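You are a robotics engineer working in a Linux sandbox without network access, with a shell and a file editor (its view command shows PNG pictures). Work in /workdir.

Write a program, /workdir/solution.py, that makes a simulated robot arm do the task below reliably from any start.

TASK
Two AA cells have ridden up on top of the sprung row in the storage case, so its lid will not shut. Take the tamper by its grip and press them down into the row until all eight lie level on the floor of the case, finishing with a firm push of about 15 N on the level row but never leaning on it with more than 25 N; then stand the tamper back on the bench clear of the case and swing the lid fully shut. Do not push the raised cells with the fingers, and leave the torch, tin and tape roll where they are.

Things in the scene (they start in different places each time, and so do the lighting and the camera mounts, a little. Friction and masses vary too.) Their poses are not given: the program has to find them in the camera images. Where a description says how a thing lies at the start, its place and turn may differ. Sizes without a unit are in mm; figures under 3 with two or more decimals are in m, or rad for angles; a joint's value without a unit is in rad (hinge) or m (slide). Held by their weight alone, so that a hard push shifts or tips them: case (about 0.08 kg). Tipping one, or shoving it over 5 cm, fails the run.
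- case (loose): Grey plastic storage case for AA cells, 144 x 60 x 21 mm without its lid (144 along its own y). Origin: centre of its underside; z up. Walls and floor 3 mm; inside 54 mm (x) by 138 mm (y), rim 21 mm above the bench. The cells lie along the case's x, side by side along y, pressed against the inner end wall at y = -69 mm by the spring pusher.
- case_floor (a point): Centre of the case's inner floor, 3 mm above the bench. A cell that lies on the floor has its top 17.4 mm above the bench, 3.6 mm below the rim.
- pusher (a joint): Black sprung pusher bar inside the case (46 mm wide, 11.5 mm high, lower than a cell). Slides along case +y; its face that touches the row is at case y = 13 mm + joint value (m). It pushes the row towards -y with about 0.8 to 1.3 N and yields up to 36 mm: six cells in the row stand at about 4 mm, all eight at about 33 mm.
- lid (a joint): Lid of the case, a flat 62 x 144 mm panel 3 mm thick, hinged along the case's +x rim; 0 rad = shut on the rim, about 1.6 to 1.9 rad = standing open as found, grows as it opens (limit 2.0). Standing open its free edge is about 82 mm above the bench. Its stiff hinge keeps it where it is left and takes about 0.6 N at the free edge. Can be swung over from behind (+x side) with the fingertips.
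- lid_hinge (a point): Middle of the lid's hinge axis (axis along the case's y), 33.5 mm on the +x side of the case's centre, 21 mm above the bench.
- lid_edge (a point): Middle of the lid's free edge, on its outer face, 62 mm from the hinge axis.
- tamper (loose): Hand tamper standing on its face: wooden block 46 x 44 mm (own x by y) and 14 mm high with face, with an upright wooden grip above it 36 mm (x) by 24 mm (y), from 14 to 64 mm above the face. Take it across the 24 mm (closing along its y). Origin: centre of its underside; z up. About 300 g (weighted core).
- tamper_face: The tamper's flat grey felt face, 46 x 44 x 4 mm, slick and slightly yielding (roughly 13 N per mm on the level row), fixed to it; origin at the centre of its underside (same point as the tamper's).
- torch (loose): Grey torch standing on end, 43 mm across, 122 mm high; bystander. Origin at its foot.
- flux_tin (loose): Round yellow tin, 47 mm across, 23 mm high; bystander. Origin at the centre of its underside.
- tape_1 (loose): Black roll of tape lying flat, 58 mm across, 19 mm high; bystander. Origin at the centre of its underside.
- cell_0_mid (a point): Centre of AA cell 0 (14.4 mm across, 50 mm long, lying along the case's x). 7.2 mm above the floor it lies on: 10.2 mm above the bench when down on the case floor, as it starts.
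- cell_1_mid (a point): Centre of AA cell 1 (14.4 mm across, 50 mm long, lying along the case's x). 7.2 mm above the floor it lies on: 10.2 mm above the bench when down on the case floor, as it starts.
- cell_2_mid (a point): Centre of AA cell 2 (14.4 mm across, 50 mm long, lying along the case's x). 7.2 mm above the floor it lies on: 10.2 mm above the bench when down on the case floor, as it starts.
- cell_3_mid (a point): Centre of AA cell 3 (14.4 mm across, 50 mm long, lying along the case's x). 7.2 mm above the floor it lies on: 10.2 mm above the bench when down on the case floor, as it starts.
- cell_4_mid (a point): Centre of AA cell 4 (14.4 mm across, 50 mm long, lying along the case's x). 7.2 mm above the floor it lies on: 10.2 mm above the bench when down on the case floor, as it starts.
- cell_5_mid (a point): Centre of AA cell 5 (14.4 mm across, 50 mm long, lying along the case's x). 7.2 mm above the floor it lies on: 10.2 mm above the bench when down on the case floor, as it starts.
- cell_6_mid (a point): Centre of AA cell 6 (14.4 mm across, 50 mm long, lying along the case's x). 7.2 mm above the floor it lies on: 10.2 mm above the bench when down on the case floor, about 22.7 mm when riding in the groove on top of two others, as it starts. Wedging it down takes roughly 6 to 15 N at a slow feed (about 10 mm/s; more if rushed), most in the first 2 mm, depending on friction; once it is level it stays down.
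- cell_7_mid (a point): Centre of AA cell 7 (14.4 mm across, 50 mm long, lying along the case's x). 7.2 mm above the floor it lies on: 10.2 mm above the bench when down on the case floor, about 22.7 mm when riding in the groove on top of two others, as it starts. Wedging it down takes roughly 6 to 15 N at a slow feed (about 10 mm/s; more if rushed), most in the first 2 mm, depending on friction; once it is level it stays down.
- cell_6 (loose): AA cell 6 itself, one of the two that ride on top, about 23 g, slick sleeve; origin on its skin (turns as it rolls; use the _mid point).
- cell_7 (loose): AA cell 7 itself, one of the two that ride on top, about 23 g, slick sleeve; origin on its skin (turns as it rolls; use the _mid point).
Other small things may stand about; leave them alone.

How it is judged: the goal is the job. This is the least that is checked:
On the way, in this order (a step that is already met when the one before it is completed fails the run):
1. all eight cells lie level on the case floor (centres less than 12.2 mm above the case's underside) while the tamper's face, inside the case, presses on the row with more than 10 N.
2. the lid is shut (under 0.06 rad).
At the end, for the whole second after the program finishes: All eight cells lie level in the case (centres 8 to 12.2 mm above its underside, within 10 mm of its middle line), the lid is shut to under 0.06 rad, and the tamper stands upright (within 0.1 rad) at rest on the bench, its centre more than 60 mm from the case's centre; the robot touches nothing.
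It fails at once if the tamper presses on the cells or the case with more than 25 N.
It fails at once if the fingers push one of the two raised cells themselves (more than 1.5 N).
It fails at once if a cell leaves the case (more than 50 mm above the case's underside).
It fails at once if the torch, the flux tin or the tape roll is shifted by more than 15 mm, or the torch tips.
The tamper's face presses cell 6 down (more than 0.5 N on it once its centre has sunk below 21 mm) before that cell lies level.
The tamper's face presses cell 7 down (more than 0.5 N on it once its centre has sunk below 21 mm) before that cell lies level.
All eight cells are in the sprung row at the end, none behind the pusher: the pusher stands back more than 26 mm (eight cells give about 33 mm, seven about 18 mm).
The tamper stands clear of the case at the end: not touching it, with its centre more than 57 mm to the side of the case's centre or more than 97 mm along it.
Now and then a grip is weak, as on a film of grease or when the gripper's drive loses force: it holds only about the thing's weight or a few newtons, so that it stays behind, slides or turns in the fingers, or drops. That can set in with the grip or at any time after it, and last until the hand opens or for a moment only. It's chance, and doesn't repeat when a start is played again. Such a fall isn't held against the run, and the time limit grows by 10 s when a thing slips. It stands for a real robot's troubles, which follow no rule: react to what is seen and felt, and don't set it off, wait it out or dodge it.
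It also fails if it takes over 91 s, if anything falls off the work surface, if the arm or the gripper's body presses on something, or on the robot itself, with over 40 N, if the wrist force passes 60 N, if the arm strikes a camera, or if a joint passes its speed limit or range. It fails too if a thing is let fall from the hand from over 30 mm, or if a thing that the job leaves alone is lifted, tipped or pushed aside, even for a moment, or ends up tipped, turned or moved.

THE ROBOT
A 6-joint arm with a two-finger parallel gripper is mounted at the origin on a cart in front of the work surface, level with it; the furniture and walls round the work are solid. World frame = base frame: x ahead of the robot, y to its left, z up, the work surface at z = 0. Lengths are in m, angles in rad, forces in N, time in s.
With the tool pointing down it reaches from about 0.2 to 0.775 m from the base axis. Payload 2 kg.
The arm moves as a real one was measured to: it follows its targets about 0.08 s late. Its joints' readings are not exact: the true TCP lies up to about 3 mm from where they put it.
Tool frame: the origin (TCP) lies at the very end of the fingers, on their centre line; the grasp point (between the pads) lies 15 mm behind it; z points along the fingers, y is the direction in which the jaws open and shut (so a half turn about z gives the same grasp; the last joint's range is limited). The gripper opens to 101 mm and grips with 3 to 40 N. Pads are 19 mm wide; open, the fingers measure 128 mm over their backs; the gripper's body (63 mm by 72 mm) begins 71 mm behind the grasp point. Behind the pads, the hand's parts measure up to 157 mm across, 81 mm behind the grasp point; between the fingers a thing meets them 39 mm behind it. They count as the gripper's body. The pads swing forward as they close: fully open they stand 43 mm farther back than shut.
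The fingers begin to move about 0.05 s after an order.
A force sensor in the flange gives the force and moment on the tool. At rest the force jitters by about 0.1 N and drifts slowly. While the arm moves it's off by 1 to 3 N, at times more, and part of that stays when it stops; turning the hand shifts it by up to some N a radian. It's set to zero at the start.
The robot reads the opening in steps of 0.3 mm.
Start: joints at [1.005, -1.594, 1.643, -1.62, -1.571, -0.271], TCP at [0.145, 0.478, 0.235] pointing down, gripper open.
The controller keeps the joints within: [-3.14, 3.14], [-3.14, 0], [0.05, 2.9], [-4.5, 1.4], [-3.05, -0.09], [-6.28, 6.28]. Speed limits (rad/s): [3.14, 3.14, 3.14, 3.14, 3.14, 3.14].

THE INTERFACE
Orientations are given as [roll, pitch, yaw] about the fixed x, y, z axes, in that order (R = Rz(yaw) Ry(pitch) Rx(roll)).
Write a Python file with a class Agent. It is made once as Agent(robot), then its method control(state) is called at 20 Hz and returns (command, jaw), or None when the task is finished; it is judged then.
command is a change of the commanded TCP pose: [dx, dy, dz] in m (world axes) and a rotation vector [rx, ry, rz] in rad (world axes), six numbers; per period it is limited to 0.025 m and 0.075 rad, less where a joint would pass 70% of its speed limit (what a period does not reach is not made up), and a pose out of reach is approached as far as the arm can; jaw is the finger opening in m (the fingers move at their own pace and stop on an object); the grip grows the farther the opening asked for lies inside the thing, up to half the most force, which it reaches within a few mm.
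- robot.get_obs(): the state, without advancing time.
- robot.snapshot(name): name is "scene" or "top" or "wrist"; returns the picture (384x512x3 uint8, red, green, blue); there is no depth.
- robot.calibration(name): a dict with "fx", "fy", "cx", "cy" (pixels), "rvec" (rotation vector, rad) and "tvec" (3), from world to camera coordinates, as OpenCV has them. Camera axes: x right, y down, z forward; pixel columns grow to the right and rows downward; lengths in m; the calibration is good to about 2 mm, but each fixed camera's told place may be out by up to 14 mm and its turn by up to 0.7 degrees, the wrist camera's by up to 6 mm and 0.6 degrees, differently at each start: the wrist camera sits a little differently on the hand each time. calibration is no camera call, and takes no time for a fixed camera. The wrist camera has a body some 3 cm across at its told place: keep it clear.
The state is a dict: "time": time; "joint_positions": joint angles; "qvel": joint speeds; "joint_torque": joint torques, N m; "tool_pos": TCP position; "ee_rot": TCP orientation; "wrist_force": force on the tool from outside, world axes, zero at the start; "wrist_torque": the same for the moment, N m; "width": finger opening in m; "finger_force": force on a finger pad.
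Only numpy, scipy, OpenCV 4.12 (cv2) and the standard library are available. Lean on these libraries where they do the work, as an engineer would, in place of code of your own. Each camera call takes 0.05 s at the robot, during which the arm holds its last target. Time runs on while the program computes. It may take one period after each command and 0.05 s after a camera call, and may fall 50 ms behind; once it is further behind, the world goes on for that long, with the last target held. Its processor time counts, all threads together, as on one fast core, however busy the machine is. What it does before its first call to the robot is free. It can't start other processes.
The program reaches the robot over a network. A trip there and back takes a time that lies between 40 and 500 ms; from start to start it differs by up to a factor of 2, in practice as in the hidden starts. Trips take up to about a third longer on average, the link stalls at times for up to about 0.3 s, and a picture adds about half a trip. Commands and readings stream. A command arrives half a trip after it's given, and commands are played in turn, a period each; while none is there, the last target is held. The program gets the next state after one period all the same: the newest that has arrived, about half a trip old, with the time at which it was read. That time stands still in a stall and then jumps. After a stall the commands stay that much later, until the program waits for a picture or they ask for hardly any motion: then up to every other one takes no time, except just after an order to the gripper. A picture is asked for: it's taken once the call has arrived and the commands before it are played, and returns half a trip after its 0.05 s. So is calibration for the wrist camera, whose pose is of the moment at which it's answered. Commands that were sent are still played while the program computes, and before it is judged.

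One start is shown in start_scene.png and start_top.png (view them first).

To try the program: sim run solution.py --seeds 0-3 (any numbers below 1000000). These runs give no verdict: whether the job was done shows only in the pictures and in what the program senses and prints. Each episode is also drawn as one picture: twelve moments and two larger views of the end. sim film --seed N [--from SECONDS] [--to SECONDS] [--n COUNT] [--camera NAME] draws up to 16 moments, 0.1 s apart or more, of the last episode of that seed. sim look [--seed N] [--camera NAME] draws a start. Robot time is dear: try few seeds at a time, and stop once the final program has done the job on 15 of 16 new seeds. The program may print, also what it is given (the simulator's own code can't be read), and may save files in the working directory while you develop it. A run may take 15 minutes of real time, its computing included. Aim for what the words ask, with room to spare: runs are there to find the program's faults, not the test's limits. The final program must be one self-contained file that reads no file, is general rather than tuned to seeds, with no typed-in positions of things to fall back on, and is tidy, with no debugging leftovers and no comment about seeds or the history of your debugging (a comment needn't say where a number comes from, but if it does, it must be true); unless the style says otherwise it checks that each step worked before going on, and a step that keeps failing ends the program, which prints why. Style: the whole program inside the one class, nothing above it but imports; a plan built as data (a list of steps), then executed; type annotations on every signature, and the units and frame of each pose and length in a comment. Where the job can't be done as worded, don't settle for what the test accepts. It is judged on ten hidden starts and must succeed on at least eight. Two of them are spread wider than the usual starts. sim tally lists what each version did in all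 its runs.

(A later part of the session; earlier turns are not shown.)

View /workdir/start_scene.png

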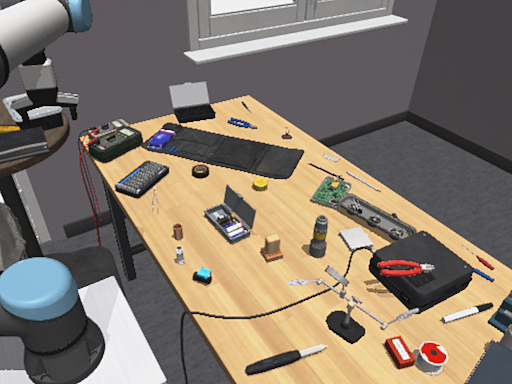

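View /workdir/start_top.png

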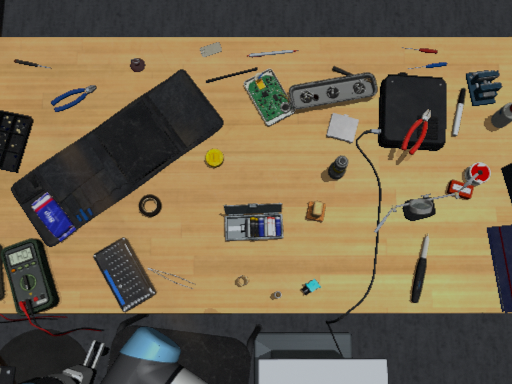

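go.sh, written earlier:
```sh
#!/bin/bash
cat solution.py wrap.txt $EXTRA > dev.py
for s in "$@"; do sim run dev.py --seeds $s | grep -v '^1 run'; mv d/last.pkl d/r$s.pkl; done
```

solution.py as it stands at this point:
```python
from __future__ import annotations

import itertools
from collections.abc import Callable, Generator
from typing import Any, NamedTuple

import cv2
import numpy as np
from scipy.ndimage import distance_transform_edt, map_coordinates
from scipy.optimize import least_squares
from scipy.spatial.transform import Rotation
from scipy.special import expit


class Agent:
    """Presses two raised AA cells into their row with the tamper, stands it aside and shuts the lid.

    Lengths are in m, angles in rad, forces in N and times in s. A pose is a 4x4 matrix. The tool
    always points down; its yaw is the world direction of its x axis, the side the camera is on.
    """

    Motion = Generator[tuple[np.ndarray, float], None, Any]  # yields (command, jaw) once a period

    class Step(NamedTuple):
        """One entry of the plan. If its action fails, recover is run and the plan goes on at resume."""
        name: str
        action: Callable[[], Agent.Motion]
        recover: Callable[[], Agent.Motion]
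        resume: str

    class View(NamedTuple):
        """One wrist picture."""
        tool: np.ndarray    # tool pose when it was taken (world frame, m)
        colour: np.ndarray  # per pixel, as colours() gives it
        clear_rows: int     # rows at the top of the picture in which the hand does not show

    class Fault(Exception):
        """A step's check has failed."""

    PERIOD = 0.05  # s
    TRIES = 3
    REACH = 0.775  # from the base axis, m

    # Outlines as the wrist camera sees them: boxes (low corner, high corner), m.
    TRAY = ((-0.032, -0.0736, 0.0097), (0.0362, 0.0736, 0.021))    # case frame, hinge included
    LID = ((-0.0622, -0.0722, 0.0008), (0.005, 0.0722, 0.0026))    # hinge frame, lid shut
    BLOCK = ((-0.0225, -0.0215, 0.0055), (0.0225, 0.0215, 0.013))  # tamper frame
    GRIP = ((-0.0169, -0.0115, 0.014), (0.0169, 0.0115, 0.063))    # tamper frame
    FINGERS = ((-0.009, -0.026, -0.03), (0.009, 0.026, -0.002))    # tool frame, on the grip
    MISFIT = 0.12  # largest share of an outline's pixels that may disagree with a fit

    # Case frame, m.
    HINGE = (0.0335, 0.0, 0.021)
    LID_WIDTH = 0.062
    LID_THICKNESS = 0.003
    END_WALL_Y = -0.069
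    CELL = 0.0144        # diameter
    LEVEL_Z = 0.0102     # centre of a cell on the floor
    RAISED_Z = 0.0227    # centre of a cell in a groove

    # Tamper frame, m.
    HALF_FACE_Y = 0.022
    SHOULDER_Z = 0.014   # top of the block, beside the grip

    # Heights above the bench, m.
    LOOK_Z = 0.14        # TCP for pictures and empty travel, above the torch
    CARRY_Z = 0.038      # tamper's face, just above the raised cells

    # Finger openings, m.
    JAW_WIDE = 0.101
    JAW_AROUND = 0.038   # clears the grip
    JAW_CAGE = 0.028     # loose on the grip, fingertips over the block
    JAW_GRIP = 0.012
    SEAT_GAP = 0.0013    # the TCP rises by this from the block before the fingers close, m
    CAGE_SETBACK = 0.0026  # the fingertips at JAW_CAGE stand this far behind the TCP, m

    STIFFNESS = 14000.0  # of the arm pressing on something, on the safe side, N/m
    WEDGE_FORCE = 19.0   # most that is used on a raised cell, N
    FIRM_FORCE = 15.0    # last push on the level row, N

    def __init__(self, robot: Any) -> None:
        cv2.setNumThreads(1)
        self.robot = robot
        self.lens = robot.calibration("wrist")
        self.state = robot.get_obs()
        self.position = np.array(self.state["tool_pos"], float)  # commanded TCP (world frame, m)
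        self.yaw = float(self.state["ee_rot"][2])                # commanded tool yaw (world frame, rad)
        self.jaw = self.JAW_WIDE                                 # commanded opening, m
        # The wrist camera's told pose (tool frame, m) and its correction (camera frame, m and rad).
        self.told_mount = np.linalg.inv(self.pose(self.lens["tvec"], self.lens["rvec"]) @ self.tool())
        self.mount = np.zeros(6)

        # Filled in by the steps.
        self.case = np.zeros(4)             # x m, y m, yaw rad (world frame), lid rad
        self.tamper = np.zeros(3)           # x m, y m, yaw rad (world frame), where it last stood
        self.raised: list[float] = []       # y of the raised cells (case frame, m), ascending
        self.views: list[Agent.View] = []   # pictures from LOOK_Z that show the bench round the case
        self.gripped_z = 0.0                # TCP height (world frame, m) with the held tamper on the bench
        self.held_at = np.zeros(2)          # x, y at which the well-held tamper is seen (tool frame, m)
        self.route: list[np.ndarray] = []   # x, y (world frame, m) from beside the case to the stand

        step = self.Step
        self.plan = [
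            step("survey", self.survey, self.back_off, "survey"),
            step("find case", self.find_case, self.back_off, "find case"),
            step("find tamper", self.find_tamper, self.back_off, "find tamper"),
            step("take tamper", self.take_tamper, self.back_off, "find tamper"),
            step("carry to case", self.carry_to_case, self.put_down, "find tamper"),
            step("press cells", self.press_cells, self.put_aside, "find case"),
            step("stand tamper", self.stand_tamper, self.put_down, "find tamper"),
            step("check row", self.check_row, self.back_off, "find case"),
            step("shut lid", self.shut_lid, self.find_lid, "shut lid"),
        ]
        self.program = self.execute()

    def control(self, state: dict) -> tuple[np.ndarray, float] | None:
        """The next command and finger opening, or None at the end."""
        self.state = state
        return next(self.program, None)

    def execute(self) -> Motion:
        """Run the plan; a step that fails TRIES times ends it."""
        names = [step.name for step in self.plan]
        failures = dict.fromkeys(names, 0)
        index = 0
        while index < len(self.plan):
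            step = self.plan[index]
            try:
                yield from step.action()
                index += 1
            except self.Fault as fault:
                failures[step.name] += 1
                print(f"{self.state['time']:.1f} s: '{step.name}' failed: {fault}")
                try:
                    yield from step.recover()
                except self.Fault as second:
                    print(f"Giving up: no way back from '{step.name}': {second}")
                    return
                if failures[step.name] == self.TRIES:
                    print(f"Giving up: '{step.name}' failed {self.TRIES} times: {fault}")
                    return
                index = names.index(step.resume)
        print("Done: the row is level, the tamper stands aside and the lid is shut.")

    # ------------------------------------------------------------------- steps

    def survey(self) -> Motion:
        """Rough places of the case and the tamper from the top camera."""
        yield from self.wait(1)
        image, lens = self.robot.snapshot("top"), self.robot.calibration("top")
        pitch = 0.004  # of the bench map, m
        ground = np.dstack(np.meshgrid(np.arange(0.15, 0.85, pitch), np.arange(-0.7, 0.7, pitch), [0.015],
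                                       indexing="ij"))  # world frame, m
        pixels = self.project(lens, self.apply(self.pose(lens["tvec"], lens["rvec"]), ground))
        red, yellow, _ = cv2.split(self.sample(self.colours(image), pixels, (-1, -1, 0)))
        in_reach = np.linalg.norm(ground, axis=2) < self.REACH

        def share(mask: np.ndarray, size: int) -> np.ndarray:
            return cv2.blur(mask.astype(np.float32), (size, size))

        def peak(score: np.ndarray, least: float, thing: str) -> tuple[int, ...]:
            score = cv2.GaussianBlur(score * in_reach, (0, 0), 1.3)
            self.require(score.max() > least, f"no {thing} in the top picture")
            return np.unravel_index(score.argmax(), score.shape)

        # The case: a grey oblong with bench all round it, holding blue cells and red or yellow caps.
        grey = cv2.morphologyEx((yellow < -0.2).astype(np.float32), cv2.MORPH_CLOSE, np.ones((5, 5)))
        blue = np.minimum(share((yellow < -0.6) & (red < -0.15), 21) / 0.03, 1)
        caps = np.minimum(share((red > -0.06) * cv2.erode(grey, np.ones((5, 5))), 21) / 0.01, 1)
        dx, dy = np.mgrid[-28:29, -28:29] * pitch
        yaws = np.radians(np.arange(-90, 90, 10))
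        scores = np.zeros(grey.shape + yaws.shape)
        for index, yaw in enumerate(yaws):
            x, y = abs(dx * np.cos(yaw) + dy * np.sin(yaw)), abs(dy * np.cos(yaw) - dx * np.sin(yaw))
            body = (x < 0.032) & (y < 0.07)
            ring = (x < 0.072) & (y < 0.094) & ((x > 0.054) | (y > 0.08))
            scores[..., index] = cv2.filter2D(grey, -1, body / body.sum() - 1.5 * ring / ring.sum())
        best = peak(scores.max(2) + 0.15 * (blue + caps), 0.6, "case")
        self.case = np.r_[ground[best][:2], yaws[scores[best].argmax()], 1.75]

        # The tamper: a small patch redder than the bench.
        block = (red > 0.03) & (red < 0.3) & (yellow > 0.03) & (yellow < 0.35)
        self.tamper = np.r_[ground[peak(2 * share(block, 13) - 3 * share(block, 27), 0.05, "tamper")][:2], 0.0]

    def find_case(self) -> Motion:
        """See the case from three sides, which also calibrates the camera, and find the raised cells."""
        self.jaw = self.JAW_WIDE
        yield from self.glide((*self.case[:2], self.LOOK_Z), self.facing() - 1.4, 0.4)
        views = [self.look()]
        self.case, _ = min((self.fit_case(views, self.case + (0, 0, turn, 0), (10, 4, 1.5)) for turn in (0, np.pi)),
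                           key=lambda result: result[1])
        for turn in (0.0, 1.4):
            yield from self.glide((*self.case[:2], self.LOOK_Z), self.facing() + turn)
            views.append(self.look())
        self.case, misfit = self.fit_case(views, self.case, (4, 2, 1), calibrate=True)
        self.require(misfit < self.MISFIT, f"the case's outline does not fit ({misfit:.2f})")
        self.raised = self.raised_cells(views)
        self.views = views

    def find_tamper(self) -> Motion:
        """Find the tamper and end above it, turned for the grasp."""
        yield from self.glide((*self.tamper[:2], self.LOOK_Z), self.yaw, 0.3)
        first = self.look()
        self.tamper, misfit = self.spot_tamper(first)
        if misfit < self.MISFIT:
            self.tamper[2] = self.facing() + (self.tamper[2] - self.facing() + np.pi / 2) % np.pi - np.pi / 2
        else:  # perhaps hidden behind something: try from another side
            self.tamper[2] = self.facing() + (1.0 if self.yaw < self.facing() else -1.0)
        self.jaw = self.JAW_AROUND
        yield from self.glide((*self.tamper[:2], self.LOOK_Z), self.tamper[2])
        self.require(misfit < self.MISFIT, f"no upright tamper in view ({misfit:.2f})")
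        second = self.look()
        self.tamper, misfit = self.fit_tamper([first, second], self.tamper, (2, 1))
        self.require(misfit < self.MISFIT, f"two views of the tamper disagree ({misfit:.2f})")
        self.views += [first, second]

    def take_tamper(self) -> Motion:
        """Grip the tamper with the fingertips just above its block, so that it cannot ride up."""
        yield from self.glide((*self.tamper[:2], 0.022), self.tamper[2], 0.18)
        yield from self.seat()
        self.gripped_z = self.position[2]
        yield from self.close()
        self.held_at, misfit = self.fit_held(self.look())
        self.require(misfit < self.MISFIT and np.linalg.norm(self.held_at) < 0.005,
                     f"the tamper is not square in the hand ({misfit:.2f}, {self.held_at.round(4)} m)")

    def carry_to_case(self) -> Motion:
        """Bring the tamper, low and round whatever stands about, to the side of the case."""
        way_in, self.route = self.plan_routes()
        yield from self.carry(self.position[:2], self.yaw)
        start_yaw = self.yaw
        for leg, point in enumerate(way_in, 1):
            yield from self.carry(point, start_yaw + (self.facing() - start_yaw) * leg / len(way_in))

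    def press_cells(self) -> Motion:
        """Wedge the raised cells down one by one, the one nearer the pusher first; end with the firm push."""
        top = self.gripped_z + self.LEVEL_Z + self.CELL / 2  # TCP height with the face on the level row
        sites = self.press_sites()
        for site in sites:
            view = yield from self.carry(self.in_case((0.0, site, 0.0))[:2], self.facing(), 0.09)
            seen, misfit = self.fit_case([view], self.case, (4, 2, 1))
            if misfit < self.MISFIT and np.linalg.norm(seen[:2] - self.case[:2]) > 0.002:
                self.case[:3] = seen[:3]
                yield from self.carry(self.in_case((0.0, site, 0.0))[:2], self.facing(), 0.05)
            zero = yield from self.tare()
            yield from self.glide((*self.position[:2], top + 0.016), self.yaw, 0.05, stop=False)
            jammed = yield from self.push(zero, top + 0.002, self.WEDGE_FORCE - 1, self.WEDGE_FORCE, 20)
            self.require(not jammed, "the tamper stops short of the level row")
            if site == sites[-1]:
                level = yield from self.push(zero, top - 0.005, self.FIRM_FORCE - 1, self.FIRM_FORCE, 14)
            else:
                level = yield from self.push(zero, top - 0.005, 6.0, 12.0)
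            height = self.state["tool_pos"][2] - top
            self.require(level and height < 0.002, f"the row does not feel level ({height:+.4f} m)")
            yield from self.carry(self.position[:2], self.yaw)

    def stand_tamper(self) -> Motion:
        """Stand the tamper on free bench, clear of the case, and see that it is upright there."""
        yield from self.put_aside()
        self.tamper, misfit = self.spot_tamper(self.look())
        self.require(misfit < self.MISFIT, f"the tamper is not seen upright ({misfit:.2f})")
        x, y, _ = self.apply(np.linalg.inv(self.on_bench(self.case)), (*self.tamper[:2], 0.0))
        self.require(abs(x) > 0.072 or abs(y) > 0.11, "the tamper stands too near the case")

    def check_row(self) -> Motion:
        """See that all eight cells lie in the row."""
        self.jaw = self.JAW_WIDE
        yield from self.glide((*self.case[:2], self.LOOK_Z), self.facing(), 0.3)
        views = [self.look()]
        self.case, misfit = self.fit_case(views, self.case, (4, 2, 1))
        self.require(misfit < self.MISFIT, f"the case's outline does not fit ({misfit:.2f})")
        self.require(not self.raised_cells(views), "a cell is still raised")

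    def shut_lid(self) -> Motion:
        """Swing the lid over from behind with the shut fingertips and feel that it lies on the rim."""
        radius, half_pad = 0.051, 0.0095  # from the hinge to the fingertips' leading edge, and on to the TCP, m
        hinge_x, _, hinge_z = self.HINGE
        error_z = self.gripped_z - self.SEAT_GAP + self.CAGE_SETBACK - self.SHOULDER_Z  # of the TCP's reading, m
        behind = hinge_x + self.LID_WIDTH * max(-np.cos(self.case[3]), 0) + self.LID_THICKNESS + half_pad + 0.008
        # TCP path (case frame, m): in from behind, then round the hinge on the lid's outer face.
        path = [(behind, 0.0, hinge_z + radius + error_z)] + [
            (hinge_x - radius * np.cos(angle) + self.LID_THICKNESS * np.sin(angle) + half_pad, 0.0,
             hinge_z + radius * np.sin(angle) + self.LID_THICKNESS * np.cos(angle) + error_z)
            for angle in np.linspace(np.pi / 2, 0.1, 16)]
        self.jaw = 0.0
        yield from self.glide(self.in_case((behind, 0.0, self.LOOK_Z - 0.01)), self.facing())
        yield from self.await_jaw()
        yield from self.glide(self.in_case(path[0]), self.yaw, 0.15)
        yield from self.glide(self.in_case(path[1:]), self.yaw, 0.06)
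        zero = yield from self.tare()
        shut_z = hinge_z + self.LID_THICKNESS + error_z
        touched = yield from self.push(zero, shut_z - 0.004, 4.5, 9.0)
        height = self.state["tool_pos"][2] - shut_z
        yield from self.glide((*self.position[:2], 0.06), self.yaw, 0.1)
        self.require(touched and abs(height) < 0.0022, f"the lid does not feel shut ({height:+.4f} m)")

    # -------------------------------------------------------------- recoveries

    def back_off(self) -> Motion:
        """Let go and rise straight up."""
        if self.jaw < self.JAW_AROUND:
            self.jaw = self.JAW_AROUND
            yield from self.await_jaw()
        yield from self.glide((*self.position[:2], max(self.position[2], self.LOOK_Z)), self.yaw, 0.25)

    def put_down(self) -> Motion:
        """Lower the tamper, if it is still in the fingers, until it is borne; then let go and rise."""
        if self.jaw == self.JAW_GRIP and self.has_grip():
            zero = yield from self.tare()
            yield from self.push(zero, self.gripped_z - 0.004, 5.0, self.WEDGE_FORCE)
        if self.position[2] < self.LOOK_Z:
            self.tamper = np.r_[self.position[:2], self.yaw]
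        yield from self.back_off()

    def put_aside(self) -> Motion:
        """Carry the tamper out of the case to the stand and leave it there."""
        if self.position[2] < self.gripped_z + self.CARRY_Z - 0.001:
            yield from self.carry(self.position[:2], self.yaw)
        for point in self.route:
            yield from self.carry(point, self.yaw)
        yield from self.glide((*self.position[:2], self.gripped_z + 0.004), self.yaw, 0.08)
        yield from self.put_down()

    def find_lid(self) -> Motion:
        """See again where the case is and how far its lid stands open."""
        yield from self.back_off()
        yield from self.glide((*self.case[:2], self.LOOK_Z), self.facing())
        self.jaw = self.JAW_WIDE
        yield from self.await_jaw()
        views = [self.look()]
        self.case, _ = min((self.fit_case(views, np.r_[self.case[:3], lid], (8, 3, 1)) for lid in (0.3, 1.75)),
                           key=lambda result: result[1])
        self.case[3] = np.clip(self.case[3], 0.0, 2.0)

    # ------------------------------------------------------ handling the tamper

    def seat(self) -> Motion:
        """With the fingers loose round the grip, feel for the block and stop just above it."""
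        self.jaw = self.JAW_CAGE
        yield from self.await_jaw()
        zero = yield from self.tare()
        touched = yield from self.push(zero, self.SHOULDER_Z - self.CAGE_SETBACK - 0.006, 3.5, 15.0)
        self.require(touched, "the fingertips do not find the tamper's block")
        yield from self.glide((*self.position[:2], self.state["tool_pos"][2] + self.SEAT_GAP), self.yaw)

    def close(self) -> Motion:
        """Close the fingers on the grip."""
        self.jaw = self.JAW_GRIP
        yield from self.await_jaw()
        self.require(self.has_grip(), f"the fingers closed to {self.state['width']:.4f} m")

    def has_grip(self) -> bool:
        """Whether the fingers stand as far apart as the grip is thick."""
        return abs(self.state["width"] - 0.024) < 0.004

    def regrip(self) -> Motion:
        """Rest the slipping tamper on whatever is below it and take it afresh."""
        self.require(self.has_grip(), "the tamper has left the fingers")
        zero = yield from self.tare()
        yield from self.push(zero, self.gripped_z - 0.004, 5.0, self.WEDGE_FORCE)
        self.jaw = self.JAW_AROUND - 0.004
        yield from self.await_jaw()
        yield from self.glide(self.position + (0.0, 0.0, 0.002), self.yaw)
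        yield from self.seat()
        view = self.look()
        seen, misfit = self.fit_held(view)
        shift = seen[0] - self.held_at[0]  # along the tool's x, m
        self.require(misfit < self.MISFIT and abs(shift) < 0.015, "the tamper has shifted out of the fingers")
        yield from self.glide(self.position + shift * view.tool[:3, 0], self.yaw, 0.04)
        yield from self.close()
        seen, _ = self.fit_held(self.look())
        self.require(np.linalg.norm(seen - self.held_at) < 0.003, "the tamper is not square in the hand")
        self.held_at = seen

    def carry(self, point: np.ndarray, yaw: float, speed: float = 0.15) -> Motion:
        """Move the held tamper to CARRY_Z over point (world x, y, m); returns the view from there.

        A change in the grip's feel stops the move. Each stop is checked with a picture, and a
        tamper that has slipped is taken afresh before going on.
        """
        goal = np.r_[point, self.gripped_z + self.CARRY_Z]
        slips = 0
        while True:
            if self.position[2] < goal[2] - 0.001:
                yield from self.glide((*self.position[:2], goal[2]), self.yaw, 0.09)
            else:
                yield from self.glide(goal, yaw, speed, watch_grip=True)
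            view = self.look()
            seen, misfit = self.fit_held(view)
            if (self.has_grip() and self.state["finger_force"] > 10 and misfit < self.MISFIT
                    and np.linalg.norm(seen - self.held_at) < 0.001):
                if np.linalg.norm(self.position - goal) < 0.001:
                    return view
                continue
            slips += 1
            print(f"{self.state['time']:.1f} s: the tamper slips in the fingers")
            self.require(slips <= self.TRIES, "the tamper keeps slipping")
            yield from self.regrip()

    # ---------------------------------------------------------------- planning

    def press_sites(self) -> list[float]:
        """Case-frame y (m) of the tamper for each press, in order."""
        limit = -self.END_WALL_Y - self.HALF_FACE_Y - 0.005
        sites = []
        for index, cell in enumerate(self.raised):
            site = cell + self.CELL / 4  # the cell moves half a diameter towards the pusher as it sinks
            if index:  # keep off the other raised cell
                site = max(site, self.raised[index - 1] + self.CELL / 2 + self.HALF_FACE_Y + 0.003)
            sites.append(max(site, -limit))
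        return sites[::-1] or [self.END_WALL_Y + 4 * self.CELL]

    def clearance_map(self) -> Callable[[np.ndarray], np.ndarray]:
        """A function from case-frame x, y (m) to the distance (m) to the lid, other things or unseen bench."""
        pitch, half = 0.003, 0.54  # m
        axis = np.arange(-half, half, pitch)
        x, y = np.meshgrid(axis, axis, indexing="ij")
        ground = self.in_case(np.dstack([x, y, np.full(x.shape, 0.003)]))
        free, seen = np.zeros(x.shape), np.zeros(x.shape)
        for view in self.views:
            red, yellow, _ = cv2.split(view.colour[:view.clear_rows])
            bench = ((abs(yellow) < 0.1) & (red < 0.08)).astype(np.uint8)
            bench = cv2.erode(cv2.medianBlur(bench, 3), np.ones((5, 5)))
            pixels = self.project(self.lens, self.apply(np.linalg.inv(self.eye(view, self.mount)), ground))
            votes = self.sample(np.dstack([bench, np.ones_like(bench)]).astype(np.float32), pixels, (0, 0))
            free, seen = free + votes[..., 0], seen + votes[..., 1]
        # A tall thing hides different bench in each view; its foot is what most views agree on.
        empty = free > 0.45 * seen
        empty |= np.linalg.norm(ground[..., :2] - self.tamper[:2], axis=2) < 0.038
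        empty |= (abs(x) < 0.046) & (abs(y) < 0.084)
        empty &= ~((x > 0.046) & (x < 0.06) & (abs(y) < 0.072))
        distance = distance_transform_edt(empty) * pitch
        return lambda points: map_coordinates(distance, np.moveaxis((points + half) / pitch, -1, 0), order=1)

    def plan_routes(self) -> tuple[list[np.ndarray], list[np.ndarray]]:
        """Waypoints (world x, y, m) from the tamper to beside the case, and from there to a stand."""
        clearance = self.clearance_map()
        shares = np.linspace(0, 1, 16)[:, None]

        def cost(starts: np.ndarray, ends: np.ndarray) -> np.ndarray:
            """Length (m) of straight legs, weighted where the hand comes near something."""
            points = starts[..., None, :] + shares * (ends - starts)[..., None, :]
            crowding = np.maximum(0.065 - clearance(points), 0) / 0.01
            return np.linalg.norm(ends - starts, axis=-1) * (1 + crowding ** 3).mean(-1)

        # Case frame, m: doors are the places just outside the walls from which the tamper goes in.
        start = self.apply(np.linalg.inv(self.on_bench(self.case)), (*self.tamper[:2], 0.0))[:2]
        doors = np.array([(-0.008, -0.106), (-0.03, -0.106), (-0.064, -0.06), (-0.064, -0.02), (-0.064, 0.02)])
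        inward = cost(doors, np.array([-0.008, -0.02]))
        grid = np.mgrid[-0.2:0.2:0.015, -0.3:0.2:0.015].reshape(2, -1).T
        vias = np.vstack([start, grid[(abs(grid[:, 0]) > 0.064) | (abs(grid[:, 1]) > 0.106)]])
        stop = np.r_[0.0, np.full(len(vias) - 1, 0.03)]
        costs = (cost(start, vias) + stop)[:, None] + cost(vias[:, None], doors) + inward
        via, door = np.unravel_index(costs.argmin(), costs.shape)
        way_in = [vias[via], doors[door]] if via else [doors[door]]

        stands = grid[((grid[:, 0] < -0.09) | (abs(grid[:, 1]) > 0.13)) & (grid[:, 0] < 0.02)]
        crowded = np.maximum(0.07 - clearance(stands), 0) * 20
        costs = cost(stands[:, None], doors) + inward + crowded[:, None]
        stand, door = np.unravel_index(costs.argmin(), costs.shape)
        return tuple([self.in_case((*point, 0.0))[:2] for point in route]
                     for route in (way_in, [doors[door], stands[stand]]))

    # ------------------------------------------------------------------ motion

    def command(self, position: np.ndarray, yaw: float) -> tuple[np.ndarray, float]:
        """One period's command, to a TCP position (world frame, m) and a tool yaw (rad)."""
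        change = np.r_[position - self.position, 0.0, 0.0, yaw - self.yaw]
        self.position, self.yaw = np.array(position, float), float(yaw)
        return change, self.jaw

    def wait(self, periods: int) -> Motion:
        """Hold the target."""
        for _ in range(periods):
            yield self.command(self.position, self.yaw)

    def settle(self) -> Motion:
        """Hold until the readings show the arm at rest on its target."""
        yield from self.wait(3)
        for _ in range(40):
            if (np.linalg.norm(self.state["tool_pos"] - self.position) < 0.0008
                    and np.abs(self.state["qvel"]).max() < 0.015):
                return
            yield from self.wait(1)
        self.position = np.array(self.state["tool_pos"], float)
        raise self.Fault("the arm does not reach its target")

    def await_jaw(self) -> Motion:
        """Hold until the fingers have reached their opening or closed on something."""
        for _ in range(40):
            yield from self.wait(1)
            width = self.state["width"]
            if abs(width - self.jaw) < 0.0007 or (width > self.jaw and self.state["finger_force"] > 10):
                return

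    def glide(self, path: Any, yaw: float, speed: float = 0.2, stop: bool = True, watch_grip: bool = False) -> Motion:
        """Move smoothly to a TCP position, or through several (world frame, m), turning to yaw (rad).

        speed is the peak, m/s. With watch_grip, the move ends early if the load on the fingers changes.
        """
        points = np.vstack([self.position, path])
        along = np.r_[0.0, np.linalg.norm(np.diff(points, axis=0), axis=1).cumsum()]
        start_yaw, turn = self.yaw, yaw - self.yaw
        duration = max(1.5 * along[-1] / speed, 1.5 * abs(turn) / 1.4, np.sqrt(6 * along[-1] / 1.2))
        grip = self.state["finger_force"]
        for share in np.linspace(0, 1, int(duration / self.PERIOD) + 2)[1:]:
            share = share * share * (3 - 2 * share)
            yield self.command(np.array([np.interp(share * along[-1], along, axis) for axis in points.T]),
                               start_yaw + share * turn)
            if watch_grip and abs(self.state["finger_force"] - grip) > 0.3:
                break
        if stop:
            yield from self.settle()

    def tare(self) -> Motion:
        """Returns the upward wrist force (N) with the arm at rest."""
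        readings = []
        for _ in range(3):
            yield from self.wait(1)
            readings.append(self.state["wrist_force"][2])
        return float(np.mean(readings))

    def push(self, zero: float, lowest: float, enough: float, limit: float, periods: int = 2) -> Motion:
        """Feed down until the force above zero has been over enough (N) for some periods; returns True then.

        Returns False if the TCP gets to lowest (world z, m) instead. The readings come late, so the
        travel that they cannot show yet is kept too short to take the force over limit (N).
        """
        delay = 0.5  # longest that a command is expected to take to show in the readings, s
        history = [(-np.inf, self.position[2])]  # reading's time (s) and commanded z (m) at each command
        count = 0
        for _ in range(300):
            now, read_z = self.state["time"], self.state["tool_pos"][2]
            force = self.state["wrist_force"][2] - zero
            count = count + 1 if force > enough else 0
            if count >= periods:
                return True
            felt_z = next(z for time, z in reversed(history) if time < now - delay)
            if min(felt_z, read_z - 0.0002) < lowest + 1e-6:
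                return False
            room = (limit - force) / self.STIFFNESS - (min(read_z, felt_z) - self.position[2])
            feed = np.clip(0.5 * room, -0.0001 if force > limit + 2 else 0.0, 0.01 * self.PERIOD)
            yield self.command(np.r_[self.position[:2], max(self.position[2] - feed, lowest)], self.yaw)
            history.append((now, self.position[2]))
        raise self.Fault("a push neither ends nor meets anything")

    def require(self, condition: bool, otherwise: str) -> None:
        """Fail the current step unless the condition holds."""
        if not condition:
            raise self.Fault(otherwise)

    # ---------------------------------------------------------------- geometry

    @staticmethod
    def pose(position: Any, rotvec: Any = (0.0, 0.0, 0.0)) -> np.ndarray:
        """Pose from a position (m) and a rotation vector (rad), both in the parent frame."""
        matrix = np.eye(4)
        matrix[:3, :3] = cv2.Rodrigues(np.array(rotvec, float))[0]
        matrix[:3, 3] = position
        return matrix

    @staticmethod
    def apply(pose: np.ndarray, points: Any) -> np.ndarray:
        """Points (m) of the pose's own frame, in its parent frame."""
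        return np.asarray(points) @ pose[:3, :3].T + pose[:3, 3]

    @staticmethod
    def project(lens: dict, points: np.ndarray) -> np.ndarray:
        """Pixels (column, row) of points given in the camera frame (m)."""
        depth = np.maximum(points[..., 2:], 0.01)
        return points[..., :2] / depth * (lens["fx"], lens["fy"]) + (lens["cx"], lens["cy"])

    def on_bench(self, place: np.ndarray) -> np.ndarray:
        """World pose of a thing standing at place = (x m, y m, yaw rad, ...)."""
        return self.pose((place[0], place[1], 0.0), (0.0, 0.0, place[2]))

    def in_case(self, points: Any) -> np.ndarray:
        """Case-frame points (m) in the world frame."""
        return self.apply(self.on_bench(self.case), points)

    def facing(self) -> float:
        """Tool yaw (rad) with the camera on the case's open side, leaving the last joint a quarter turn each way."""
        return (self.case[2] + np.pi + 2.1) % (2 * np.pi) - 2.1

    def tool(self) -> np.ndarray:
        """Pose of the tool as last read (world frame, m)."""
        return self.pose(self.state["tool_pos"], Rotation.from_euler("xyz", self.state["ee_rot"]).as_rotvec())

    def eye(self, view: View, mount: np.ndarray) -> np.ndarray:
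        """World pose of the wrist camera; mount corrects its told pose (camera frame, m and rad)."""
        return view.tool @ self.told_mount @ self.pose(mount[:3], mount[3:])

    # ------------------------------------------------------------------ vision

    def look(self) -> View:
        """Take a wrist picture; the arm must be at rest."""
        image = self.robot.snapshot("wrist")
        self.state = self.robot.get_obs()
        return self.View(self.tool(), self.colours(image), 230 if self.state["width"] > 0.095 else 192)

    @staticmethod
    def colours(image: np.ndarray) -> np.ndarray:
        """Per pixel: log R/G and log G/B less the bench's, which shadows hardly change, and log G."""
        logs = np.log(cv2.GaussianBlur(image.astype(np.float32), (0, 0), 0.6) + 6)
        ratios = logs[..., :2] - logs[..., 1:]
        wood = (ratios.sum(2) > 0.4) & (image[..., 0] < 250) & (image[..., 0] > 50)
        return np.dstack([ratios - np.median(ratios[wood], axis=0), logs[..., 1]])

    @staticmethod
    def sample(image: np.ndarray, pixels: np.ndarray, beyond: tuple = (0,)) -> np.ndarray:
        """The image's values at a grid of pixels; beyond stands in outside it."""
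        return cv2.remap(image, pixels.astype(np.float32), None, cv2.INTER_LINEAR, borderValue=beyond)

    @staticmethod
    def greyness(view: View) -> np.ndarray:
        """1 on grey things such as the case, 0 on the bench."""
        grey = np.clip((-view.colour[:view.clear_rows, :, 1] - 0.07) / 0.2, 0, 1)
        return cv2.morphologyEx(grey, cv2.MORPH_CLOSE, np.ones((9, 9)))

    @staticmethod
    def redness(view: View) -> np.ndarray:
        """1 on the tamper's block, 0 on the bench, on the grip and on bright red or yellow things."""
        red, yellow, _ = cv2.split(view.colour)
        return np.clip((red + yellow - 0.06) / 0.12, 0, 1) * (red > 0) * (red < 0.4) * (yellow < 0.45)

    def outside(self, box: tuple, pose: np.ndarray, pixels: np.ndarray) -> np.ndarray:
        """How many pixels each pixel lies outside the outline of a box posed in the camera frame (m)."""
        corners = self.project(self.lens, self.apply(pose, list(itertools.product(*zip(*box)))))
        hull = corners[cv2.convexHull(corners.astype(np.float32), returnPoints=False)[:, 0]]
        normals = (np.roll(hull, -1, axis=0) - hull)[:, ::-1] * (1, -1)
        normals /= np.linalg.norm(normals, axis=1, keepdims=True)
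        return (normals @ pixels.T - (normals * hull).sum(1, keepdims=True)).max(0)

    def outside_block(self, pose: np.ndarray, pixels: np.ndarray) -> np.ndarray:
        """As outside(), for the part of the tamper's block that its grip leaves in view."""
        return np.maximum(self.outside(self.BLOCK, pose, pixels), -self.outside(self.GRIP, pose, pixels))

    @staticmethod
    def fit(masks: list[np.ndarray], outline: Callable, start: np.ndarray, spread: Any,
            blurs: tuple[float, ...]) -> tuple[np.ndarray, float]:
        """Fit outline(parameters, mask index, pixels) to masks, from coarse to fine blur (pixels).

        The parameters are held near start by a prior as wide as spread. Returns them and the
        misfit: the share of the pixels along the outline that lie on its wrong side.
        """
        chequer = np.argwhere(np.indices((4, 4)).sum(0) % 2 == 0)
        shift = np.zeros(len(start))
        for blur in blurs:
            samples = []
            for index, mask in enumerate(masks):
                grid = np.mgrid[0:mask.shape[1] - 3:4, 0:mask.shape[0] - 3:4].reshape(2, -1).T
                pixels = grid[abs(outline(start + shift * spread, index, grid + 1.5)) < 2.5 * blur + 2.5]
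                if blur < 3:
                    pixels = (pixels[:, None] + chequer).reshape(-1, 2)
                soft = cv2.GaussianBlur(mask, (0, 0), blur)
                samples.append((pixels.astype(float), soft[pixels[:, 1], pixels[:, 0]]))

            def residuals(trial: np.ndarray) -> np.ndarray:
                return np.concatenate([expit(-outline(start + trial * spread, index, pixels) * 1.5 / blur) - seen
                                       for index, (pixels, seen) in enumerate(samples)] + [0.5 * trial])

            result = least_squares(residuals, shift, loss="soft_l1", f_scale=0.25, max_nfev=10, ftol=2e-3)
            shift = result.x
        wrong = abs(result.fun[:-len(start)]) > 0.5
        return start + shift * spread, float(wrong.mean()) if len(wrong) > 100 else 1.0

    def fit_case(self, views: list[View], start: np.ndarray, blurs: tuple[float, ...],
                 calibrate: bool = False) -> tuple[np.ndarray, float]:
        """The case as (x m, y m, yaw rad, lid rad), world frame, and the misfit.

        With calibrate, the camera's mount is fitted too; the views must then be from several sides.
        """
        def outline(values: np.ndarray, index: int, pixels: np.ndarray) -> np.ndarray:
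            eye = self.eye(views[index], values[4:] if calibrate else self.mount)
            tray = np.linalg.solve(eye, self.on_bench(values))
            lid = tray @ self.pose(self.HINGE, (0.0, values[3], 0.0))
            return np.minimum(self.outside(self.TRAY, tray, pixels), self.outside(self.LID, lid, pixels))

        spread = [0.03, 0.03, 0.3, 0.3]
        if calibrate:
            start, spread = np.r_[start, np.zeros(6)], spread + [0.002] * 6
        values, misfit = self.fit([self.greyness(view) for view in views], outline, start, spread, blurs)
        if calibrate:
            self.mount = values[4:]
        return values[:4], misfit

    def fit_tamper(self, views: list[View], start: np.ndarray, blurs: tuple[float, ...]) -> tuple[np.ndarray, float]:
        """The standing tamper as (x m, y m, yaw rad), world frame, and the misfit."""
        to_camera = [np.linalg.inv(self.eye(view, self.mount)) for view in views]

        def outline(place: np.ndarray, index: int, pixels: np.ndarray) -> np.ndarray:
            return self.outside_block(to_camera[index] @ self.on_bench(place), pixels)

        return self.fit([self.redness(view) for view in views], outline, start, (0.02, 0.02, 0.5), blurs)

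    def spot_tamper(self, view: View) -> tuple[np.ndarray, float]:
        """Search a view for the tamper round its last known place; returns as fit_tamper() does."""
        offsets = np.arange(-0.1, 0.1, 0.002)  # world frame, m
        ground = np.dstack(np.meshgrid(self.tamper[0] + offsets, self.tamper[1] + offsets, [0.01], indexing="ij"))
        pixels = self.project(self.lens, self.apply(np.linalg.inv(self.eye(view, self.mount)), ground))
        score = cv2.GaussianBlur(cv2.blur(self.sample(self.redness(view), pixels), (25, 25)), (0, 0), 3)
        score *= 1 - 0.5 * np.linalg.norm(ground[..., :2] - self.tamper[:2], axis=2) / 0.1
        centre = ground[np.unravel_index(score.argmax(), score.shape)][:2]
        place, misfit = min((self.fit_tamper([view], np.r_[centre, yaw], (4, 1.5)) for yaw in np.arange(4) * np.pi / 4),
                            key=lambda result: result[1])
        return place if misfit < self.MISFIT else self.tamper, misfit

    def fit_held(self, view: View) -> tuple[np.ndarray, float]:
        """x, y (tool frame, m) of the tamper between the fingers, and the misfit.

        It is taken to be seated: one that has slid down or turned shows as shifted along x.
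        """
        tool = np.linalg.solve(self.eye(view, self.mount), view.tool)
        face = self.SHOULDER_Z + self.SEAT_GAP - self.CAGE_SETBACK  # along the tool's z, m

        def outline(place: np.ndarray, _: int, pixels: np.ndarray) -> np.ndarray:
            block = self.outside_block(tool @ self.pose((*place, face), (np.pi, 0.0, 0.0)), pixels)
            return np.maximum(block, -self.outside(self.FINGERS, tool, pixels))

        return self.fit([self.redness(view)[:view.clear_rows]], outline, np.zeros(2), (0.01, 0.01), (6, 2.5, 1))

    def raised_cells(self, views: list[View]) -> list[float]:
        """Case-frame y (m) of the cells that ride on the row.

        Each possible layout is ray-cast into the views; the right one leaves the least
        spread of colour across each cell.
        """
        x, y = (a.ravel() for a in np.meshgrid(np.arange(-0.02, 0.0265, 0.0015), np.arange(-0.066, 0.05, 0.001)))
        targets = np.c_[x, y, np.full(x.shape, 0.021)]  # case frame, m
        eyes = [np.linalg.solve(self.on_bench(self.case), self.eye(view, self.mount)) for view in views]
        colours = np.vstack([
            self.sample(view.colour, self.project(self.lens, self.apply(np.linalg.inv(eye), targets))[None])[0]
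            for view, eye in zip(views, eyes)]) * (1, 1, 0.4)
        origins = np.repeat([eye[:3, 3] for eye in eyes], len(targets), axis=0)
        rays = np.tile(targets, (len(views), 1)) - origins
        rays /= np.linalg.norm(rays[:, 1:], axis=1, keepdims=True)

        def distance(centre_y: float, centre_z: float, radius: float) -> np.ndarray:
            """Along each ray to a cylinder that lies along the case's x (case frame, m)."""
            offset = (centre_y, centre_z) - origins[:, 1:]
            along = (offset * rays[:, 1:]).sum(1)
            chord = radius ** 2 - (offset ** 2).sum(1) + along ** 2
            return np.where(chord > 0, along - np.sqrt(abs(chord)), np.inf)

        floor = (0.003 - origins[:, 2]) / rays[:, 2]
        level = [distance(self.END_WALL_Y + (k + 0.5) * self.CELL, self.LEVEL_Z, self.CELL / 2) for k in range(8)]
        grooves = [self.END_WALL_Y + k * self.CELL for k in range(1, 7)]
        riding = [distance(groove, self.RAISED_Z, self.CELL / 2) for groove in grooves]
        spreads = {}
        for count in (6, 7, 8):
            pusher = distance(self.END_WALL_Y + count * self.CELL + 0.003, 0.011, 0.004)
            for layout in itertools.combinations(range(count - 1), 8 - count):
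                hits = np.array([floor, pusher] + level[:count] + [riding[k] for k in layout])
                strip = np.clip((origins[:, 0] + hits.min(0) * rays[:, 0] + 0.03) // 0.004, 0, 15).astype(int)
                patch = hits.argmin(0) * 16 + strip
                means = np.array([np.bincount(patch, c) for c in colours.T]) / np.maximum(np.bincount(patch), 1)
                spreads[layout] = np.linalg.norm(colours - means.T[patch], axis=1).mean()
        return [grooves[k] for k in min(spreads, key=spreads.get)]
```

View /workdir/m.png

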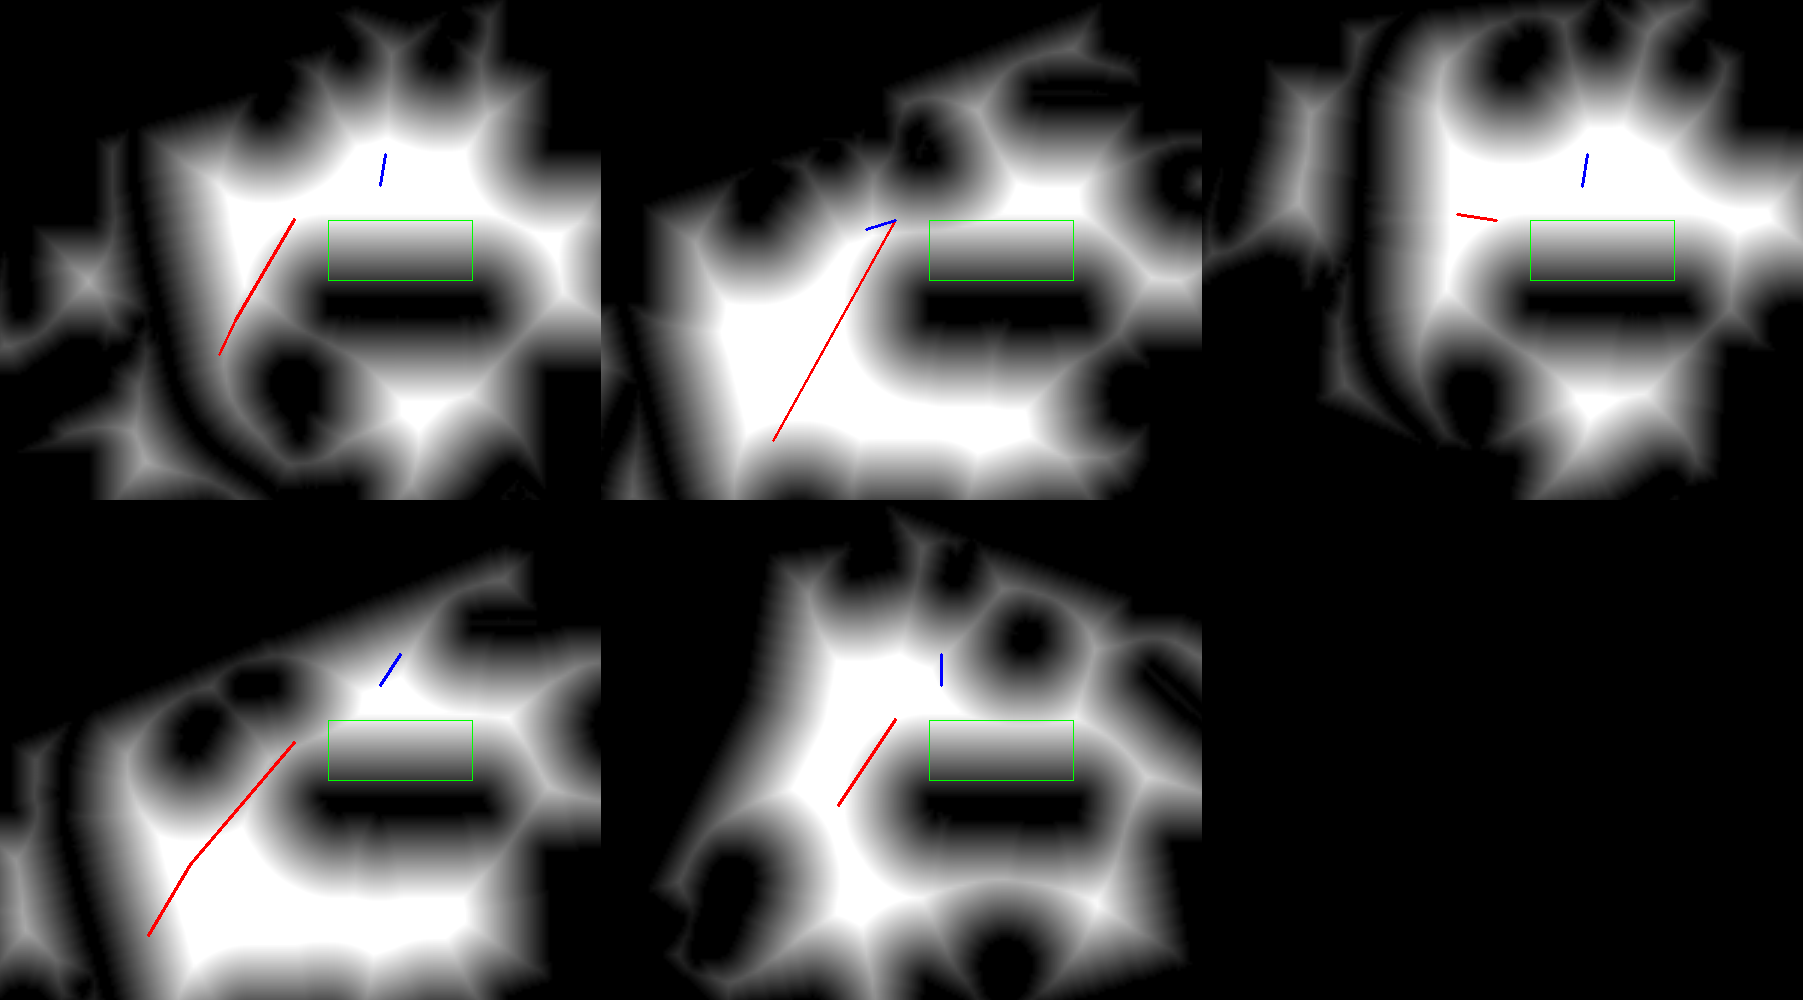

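```bash
cd /workdir; python3 - <<'E'
s=open('solution.py').read()
a=s.index("        top = self.gripped_z + self.LEVEL_Z"); b=s.index("    def stand_tamper")
s=s[:a]+'''        sites = self.press_sites()
        for site in sites:
            view = yield from self.carry(self.in_case((0.0, site, 0.0))[:2], self.facing(), 0.09)
            seen, misfit = self.fit_case([view], self.case, (4, 2, 1))
            if misfit < self.MISFIT and np.linalg.norm(seen[:2] - self.case[:2]) > 0.0025:  # it has been nudged
                self.case[:3] = seen[:3]
                yield from self.carry(self.in_case((0.0, site, 0.0))[:2], self.facing(), 0.05)
            yield from self.press(firmly=site == sites[-1])
            yield from self.carry(self.position[:2], self.yaw)

'''+s[b:]
s=s.replace('''    # ---------------------------------------------------------------- planning
''','''    def press(self, firmly: bool) -> Motion:
        """Press the cell under the tamper down and feel that the face has come to the level row."""
        level_z = self.gripped_z + self.LEVEL_Z + self.CELL / 2  # TCP height with the face on the row, m
        rise = self.RAISED_Z - self.LEVEL_Z
        zero = yield from self.tare()
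        yield from self.glide((*self.position[:2], level_z + rise + 0.0045), self.yaw, 0.05)
        lowest = level_z - 0.005
        if (yield from self.push(zero, level_z + rise - 0.003, 3.0, 15.0)):
            level_z = max(level_z, self.state["tool_pos"][2] - rise)
        jammed = yield from self.push(zero, level_z + 0.002, self.WEDGE_FORCE - 1, self.WEDGE_FORCE, 20)
        self.require(not jammed, "the tamper stops short of the level row")
        if firmly:
            borne = yield from self.push(zero, lowest, self.FIRM_FORCE - 1, self.FIRM_FORCE + 0.5, 14)
        else:
            borne = yield from self.push(zero, lowest, 7.0, 13.0)
        height = self.state["tool_pos"][2] - level_z
        self.require(borne and height < 0.002, f"the row does not feel level ({height:+.4f} m)")

    # ---------------------------------------------------------------- planning
''')
s=s.replace("self.held_at) < 0.001)","self.held_at) < 0.0016)").replace("self.gripped_z + 0.004), self.yaw, 0.08","self.gripped_z + 0.006), self.yaw, 0.08")
s=s.replace("speed: float = 0.2, stop: bool = True, watch","speed: float = 0.2, watch").replace("        if stop:\n            yield from self.settle()","        yield from self.settle()")
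open('solution.py','w').write(s)
E
./go.sh 2 14 32
```

```text
seed 2: ran (52.45 s, 0.88 s of it while the program computed)
  peaks (forces smoothed over 0.04 s; joint_speed as a share of its limit): {'wrist_N': 15.62, 'joint_speed': 0.44}
  printed:
       7.1 case [ 0.5129  0.0973 -0.3328  1.8772] 0.016 d [-0.9  4.4  1.8] [-0.3994 -4.5873 -0.6198 -1.076  -4.3082 -4.259 ]
       7.1 raised [(0.113, (1, 4)), (0.154, (2, 4)), (0.155, (1, 3))]
       10.6 tamper [ 0.5516 -0.1073  2.8927] 0.004
       14.8 push True 2.5s z-grip 12.6 peak 4.5 end 4.5
       15.5 routes [[103.0, -181.0], [70.0, -165.0], [-30.0, -106.0], [-64.0, -20.0], [-95.0, -15.0]]
       21.4 case [ 0.5122  0.0976 -0.3335  1.8772] 0.015 d [-0.6  0.4 -0.7] 
       23.2 push True 1.1s z-grip 29.2 peak 4.1 end 4.1
       25.4 push False 2.2s z-grip 19.4 peak 6.6 end 0.5
       26.3 push True 0.8s z-grip 16.9 peak 8.2 end 8.2
       28.3 case [ 0.5124  0.0977 -0.3348  1.8772] 0.016 d [-0.5  0.5 -2. ] 
       30.1 push True 1.2s z-grip 29.1 peak 3.6 end 3.6
       32.7 push False 2.6s z-grip 19.6 peak 8.9 end 1.0
       35.3 push True 2.6s z-grip 16.6 peak 15.0 end 15.0
       40.3 push True 1.3s z-grip -0.6 peak 6.9 end 6.9
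       43.0 case [ 0.513   0.0972 -0.3323  1.8851] 0.004 d [ 0.1 -0.1  0.5] 
       43.0 raised [(0.11, ()), (0.131, (1,)), (0.132, (0,))]
       50.2 push True 2.4s z-grip 11.0 peak 4.8 end 4.8
    Done: the row is level, the tamper stands aside and the lid is shut.
       held 15.5:(-0.8 0.1 0.00) 16.6:(-0.9 0.1 0.00) 17.5:(-0.8 0.1 0.00) 19.2:(-0.9 0.1 0.00) 21.4:(-0.9 -0.1 0.00) 27.2:(-0.9 0.2 0.00) 28.3:(-0.9 0.2 0.00) 36.1:(-0.9 0.5 0.00) 37.2:(-0.9 0.1 0.00) 38.1:(-0.9 0.1 0.00)
seed 2 drawn, picture: /workdir/pics/film_7_2.png
seed 14: ran (91.07 s, 1.61 s of it while the program computed)
  peaks (forces smoothed over 0.04 s; joint_speed as a share of its limit): {'wrist_N': 11.89, 'joint_speed': 0.47}
  printed:
       7.0 case [0.623  0.1136 0.2829 1.6673] 0.014 d [-1.5  1.7 -2.1] [-1.2071 -4.1398  1.6387 -4.5189  1.144   0.0122]
       7.0 raised [(0.07, (1, 4)), (0.089, (2, 4)), (0.101, (0, 4))]
       11.7 tamper [0.4883 0.0033 2.6217] 0.005
       15.9 push True 2.5s z-grip 12.2 peak 5.1 end 5.1
       16.7 routes [[-160.0, -68.0], [-64.0, -20.0], [-64.0, -20.0], [-95.0, -15.0]]
    21.1 s: the tamper slips in the fingers
       22.6 push True 1.4s z-grip 29.9 peak 5.2 end 5.2
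       27.6 push True 4.1s z-grip 16.5 peak 4.3 end 4.3
    29.7 s: the tamper slips in the fingers
       33.8 push True 3.9s z-grip 17.8 peak 6.0 end 6.0
       35.5 push True 0.8s z-grip 16.6 peak 3.6 end 3.6
    37.4 s: the tamper slips in the fingers
       40.9 push True 3.4s z-grip 17.8 peak 6.3 end 6.3
       42.6 push True 0.8s z-grip 16.5 peak 4.8 end 4.8
    44.4 s: the tamper slips in the fingers
    44.4 s: 'press cells' failed: the tamper keeps slipping
       48.4 push True 1.1s z-grip 0.2 peak 7.7 end 7.7
       55.8 case [0.6231 0.1138 0.2813 1.6641] 0.015 d [ 0.2 -0.2 -1.8] [ -1.2569  -7.7813   2.2527 -15.9067   1.118    0.4571]
       55.8 raised [(0.065, (1,)), (0.084, (2,)), (0.086, (1, 2))]
       59.1 tamper [0.5362 0.0725 3.4363] 0.008
       63.3 push True 2.6s z-grip -1.0 peak 3.8 end 3.8
       64.0 routes [[-95.0, -16.0], [-64.0, -20.0], [-64.0, -20.0], [-95.0, -15.0]]
       67.5 case [0.6216 0.1133 0.2791 1.6641] 0.023 d [-1.5 -0.4 -2.2] 
       69.0 push True 0.9s z-grip 30.1 peak 3.3 end 3.3
       71.7 push False 2.8s z-grip 19.4 peak 9.3 end 1.2
       74.7 push True 3.0s z-grip 17.4 peak 14.9 end 14.9
       79.4 push True 1.1s z-grip 0.1 peak 6.2 end 6.2
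       82.3 case [0.6231 0.1137 0.2815 1.6748] 0.011 d [ 0.  -0.   0.2] 
       82.3 raised [(0.06, ()), (0.074, (3,)), (0.086, (5,))]
       89.0 push True 2.2s z-grip 11.7 peak 4.9 end 4.9
    Done: the row is level, the tamper stands aside and the lid is shut.
       held 16.7:(-0.2 0.4 0.01) 17.8:(-0.1 0.4 0.02) 19.4:(-0.1 0.5 0.01) 21.1:(-1.2 0.6 0.14) 28.1:(-1.1 2.4 0.01) 28.8:(-0.3 0.5 0.01) 29.7:(-0.9 0.5 0.12) 36.1:(-1.2 0.1 0.00) 36.7:(-0.2 0.5 0.01) 37.4:(-0.6 0.4 0.13) 43.0:(-1.0 0.2 0.01) 43.6:(-0.3 0.5 0.01) 44.4:(-0.9 0.5 0.16) 45.6:(0.1 0.4 0.01) 46.4:(0.0 0.4 0.01) 64.0:(1.0 0.5 0.01) 65.1:(0.9 0.5 0.01) 65.9:(1.0 0.5 0.01) 67.5:(0.4 0.4 0.01) 75.5:(0.4 0.5 0.01) 76.6:(1.0 0.5 0.01) 77.3:(0.9 0.5 0.01)
seed 14 drawn, picture: /workdir/pics/film_8_14.png
seed 32: ran (55.44 s, 0.94 s of it while the program computed)
  peaks (forces smoothed over 0.04 s; joint_speed as a share of its limit): {'wrist_N': 11.55, 'joint_speed': 0.44}
  printed:
       6.7 case [ 0.5661  0.304  -0.1527  1.8286] 0.022 d [ 1.8 -0.6 -0.2] [ 0.7718 -1.2591  4.0761 -2.4612  1.2283 -1.1139]
       6.7 raised [(0.108, (1, 4)), (0.121, (0, 4)), (0.123, (1, 3))]
       10.7 tamper [ 0.5874 -0.1733  4.5212] 0.007
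       14.9 push True 2.5s z-grip 12.8 peak 4.8 end 4.8
       15.7 routes [[94.0, -469.0], [55.0, -210.0], [-30.0, -106.0], [-64.0, -20.0], [-95.0, -15.0]]
       24.1 case [ 0.5656  0.3046 -0.1543  1.8286] 0.020 d [-0.5  0.6 -1.7] 
       25.7 push True 1.1s z-grip 29.6 peak 3.9 end 3.9
       28.1 push False 2.4s z-grip 19.6 peak 6.4 end 0.5
       28.8 push True 0.6s z-grip 17.4 peak 7.3 end 7.3
       30.8 case [ 0.566   0.3047 -0.1561  1.8286] 0.017 d [-0.1  0.7 -3.5] 
       32.5 push True 1.1s z-grip 29.5 peak 4.0 end 4.0
       35.1 push False 2.7s z-grip 19.5 peak 8.5 end 1.4
       38.2 push True 3.1s z-grip 17.0 peak 14.6 end 14.5
       43.3 push True 1.1s z-grip -0.2 peak 7.0 end 7.0
       46.2 case [ 0.5663  0.3042 -0.1503  1.7938] 0.025 d [0.2 0.2 2.4] 
       46.2 raised [(0.106, ()), (0.126, (4,)), (0.127, (2,))]
       53.2 push True 2.4s z-grip 11.4 peak 4.5 end 4.5
    Done: the row is level, the tamper stands aside and the lid is shut.
       held 15.7:(-0.0 0.5 0.03) 16.8:(-0.0 0.5 0.03) 19.8:(0.0 0.4 0.02) 21.8:(0.1 0.4 0.02) 24.1:(0.1 0.5 0.03) 29.8:(0.1 0.7 0.02) 30.8:(0.1 0.5 0.02) 39.0:(0.1 0.5 0.02) 40.1:(0.1 0.5 0.02) 41.2:(0.1 0.5 0.03)
seed 32 drawn, picture: /workdir/pics/film_9_32.png
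```

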